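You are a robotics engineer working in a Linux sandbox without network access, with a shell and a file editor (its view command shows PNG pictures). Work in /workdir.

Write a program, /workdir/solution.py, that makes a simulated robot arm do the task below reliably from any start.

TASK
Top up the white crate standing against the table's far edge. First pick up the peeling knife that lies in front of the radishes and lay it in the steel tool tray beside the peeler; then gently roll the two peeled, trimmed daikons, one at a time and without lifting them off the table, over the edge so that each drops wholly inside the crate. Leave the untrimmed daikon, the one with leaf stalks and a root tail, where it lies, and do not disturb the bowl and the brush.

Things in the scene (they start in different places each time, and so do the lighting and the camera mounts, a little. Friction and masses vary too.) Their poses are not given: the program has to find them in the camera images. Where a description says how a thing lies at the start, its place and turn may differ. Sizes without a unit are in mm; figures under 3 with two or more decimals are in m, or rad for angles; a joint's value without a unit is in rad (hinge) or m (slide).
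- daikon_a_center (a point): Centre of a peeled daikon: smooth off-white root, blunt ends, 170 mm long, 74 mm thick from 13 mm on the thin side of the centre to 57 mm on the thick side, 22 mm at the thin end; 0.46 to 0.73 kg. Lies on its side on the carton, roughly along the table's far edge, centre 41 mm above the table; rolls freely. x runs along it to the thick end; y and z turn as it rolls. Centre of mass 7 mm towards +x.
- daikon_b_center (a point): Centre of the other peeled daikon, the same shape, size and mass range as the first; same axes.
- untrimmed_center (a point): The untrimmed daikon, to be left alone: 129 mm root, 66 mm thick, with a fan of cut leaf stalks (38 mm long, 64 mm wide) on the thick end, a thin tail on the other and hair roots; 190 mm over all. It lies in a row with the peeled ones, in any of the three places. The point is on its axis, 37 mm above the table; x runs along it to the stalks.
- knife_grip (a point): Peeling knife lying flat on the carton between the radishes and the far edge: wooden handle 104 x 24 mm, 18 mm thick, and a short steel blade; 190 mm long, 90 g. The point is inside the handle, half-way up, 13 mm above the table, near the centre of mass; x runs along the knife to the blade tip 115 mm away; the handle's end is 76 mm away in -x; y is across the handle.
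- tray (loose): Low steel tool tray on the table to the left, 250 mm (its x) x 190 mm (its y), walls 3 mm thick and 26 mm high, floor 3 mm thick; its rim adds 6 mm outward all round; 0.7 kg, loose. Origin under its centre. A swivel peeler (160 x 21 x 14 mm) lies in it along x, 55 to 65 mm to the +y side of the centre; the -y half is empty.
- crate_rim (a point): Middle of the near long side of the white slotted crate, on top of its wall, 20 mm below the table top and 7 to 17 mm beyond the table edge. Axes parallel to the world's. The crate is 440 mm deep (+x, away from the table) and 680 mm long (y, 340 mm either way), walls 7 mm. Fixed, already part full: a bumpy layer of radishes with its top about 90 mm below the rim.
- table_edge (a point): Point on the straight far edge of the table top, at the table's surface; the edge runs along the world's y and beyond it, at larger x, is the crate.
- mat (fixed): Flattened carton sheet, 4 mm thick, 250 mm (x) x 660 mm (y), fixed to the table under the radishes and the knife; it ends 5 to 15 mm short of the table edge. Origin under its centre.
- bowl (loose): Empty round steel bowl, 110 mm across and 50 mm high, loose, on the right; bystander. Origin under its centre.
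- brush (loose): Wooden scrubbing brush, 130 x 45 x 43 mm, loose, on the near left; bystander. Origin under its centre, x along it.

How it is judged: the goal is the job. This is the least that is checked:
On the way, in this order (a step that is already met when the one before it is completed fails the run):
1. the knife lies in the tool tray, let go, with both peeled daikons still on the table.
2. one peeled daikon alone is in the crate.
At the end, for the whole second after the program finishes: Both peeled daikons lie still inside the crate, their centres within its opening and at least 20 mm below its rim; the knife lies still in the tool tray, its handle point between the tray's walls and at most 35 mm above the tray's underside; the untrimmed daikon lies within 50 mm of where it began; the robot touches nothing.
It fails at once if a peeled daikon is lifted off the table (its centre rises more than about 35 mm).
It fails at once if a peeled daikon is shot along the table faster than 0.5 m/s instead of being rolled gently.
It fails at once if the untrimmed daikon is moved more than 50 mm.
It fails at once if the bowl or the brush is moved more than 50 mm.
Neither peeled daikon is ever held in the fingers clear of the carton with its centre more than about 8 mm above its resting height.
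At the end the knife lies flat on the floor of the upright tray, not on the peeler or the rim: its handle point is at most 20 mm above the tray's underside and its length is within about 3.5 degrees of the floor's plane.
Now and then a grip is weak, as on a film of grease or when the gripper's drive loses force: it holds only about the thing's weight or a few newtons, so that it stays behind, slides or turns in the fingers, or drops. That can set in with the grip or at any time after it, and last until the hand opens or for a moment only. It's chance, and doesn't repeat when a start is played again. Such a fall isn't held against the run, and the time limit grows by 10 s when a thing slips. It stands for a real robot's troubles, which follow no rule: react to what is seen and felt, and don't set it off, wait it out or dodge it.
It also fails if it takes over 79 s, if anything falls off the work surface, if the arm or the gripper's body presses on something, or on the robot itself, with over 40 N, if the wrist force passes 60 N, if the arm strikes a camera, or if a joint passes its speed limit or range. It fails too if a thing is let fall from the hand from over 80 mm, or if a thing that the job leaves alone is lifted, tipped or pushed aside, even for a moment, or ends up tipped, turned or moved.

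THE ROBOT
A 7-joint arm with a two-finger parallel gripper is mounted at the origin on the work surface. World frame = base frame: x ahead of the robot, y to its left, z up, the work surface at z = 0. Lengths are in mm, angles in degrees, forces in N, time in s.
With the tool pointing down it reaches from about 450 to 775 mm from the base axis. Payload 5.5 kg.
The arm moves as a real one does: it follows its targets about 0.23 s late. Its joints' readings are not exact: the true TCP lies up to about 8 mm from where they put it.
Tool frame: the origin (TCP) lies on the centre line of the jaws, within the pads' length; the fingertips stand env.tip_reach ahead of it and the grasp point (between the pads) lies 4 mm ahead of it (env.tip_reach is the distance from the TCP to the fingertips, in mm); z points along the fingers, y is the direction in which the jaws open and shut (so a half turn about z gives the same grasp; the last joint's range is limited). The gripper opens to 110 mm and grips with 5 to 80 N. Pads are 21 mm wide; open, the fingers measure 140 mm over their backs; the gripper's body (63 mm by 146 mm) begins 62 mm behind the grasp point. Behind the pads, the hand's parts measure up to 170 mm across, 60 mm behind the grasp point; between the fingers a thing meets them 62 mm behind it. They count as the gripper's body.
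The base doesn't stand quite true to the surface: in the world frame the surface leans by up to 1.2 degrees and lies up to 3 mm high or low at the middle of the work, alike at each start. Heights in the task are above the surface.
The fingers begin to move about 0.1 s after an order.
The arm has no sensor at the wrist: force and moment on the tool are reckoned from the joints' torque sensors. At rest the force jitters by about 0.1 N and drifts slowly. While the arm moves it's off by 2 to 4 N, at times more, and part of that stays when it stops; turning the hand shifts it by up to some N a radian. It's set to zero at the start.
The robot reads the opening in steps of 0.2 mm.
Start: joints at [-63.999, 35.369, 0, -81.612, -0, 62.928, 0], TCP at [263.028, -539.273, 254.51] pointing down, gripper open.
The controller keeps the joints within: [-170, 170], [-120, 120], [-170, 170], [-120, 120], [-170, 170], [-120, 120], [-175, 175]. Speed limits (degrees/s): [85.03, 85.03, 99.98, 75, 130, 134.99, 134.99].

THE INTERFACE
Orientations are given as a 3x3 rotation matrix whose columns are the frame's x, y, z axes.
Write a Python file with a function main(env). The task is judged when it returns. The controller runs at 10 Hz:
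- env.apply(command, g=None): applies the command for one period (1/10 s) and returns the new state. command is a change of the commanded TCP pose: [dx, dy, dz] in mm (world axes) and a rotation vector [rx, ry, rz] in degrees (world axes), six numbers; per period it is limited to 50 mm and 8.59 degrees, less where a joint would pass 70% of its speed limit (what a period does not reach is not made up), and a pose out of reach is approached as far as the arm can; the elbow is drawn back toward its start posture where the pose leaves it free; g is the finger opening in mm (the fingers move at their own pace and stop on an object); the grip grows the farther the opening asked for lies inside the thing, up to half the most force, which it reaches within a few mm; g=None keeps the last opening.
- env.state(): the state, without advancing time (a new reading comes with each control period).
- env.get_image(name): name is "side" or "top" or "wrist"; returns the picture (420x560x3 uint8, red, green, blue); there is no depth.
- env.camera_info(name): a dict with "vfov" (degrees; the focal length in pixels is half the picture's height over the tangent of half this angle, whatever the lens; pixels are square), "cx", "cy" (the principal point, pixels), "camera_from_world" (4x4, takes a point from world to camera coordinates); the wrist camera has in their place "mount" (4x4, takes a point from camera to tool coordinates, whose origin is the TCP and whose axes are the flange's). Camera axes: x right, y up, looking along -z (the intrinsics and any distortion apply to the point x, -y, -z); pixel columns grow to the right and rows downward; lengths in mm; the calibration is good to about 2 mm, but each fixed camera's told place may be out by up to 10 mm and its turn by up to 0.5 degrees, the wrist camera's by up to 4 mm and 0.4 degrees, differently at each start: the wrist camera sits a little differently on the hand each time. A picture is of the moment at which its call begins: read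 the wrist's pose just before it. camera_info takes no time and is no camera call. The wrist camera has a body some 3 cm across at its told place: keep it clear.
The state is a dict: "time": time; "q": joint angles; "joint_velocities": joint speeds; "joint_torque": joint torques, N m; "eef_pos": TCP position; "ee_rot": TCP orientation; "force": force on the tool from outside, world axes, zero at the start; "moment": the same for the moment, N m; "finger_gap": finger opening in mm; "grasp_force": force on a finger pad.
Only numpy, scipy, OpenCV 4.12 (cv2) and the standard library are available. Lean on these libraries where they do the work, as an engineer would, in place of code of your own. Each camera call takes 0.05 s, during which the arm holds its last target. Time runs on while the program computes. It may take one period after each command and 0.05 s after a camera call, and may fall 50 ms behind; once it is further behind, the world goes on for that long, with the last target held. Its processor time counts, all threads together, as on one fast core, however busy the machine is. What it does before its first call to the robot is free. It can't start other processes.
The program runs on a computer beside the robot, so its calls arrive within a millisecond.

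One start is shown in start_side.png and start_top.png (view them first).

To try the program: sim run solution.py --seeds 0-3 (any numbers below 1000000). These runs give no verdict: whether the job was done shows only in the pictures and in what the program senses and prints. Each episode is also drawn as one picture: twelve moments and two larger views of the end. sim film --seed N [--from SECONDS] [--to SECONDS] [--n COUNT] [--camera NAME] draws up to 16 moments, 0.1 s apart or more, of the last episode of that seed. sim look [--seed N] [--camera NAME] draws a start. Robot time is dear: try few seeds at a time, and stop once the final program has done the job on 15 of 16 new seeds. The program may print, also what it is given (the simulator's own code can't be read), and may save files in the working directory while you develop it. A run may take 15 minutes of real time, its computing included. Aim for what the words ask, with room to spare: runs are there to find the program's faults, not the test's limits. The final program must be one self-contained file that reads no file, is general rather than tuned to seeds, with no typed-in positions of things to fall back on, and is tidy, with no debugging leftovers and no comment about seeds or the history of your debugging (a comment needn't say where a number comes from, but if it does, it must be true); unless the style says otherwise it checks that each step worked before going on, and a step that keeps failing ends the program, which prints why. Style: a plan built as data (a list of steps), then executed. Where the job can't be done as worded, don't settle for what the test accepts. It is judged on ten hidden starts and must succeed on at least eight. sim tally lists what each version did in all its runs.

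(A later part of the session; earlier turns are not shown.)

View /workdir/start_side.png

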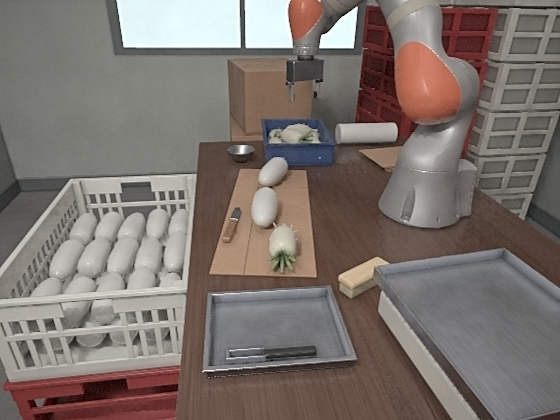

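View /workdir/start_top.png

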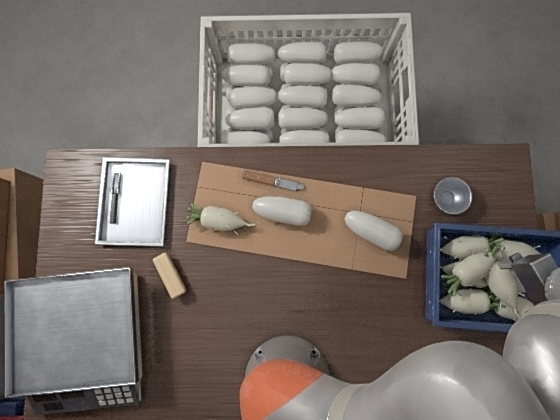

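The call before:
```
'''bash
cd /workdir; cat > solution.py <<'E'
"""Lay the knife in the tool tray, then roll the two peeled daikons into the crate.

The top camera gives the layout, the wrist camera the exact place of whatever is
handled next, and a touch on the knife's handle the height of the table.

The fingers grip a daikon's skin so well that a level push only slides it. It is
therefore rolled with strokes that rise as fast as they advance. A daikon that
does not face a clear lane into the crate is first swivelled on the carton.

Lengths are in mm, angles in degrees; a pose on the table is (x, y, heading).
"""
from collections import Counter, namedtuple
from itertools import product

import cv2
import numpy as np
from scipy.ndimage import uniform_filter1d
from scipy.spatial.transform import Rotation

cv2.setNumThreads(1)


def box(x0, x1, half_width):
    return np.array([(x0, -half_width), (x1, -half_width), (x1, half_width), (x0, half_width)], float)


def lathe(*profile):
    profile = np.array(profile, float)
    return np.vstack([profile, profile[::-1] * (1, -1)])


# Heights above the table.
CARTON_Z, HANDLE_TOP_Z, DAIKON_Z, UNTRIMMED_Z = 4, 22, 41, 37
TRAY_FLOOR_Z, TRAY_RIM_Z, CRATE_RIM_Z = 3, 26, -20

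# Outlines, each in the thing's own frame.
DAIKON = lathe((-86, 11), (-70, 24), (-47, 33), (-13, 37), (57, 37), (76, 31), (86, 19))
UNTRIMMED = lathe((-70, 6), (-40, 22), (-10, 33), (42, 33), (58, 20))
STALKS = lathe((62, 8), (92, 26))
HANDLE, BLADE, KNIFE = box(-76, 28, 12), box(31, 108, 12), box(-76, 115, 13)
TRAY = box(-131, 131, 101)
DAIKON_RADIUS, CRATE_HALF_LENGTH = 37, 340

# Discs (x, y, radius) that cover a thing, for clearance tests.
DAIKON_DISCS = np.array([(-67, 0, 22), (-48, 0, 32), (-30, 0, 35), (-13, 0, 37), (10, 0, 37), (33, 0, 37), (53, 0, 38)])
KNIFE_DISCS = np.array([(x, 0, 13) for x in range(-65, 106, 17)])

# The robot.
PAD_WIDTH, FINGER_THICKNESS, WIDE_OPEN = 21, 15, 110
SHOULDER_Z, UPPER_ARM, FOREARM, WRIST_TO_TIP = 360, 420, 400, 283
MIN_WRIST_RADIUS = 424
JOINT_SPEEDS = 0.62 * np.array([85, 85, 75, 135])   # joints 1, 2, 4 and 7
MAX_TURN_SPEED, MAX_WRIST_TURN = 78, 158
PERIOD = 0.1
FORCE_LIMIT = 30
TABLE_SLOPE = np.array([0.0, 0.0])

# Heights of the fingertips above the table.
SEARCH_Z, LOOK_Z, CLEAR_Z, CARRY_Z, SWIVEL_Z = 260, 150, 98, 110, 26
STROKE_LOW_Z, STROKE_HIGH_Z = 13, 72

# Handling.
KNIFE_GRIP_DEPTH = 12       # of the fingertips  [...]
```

View /workdir/m0.png

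View /workdir/m1.png

```text
0 2.45s edge 690.0 crate -27.0 knife 0 40 [-5.  9.] | c115 s14 g96 d[ 0. 62.] r6 0.06s drop -24 | NONE
1 2.45s edge 646.0 crate -47.0 knife 0 46 [-9.  5.] | NONE | NONE
2 1.57s edge 682.0 crate -45.0 knife 8 40 [0. 0.] | c30 s14 g96 d[ 0. 30.] r0 0.08s drop 34 | c95 s14 g96 d[ 0. 15.] r-13 0.06s drop -180
3 1.42s edge 704.0 crate -74.0 knife 0 46 [-5.  9.] | c140 s14 g96 d[ 30. 100.] r10 0.08s drop 156 | NONE
4 1.82s edge 672.0 crate -51.0 knife 0 46 [-5.  9.] | c161 s14 g96 d[ 0. 87.] r50 0.09s drop -21 | c156 s14 g96 d[ 0. 45.] r-76 0.08s drop 190
5 1.43s edge 692.0 crate -9.0 knife -36 36 [-5.  9.] | c133 s14 g96 d[ 0. 15.] r-61 0.10s drop -193 | NONE
6 1.42s edge 672.0 crate -37.0 knife 8 36 [-5. -9.] | NONE | NONE
7 1.46s edge 684.0 crate -44.0 knife 0 46 [0. 0.] | direct drop -41 | NONE
8 1.44s edge 686.0 crate -47.0 knife 0 46 [0. 0.] | c49 s14 g96 d[ 0. 42.] r-7 0.11s drop -24 | c165 s14 g96 d[ 0. 30.] r75 0.09s drop 196
9 1.35s edge 682.0 crate -27.0 knife 0 46 [-9.  5.] | direct drop -139 | NONE
10 1.36s edge 704.0 crate -48.0 knife 0 32 [-5. -9.] | c52 s14 g96 d[ 0. 15.] r29 0.07s drop -168 | NONE
11 1.53s edge 680.0 crate -59.0 knife 0 46 [-5.  9.] | NONE | NONE
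12 1.38s edge 682.0 crate -9.0 knife 0 46 [-5.  9.] | NONE | NONE
13 1.24s edge 692.0 crate -30.0 knife 0 46 [-5.  9.] | NONE | NONE
14 the top camera does not show the untrimmed
15 1.43s edge 692.0 crate -46.0 knife -16 32 [-9.  5.] | c89 s14 g96 d[0. 0.] r53 0.12s drop -180 | NONE
16 1.10s edge 674.0 crate -70.0 knife 0 46 [-5.  9.] | c122 s14 g96 d[30. 78.] r-4 0.05s drop -24 | NONE
17 1.22s edge 694.0 crate -69.0 knife 0 40 [0. 0.] | NONE | NONE
18 1.24s edge 704.0 crate -67.0 knife -24 46 [-9.  5.] | c218 s14 g96 d[ 70. 133.] r15 0.07s drop -92 | NONE
19 1.27s edge 676.0 crate 0.0 knife 0 46 [0. 0.] | c139 s14 g88 d[ 0. 34.] r73 0.11s drop -90 | NONE
20 1.43s edge 694.0 crate -35.0 knife 0 46 [-5.  9.] | NONE | NONE
21 the top camera does not show the untrimmed
22 1.23s edge 692.0 crate -53.0 knife 0 36 [-5.  9.] | c195 s14 g96 d[30. 27.] r-16 0.05s drop -175 | NONE
23 1.26s edge 700.0 crate -21.0 knife 0 46 [0. 0.] | c281 s14 g96 d[70. 23.] r74 0.12s drop 183 | c193 s14 g96 d[ 70. 112.] r11 0.07s drop -30
24 1.35s edge 682.0 crate -37.0 knife 0 46 [0. 0.] | c111 s14 g96 d[ 0. 62.] r-16 0.07s drop 194 | c67 s14 g96 d[0. 0.] r34 0.10s drop -174
25 1.41s edge 704.0 crate -38.0 knife 0 40 [-10.   0.] | NONE | NONE
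26 1.39s edge 676.0 crate -54.0 knife -4 32 [-9. -5.] | NONE | NONE
27 1.38s edge 704.0 crate -58.0 knife 0 46 [-5.  9.] | c211 s-7 g96 d[70. 93.] r12 0.05s drop -22 | NONE
28 1.42s edge 670.0 crate -39.0 knife 0 46 [0. 0.] | c41 s14 g96 d[ 0. 30.] r-5 0.12s drop 54 | c98 s14 g96 d[ 0. 15.] r83 0.14s drop -160
29 1.30s edge 692.0 crate -43.0 knife -4 46 [0. 0.] | c227 s14 g96 d[70. 54.] r78 0.06s drop -23 | NONE
30 1.25s edge 680.0 crate -41.0 knife 0 46 [-9.  5.] | c210 s14 g96 d[30. 94.] r0 0.07s drop -175 | NONE
31 1.37s edge 668.0 crate -11.0 knife 0 46 [0. 0.] | c82 s14 g96 d[0. 0.] r-58 0.14s drop 21 | c122 s14 g96 d[0. 0.] r-89 0.08s drop -192
32 1.43s edge 714.0 crate -27.0 knife 0 46 [0. 0.] | direct drop -143 | c120 s14 g96 d[ 0. 54.] r-32 0.04s drop 75
33 1.23s edge 712.0 crate -17.0 knife 0 46 [0. 0.] | c60 s14 g96 d[0. 0.] r-20 0.07s drop 31 | c91 s14 g96 d[30. 16.] r7 0.04s drop -190
34 1.26s edge 676.0 crate -30.0 knife 0 46 [0. 0.] | NONE | NONE
35 1.20s edge 684.0 crate -19.0 knife -12 46 [-5.  9.] | c105 s14 g96 d[30.  4.] r15 0.08s drop -164 | NONE
```

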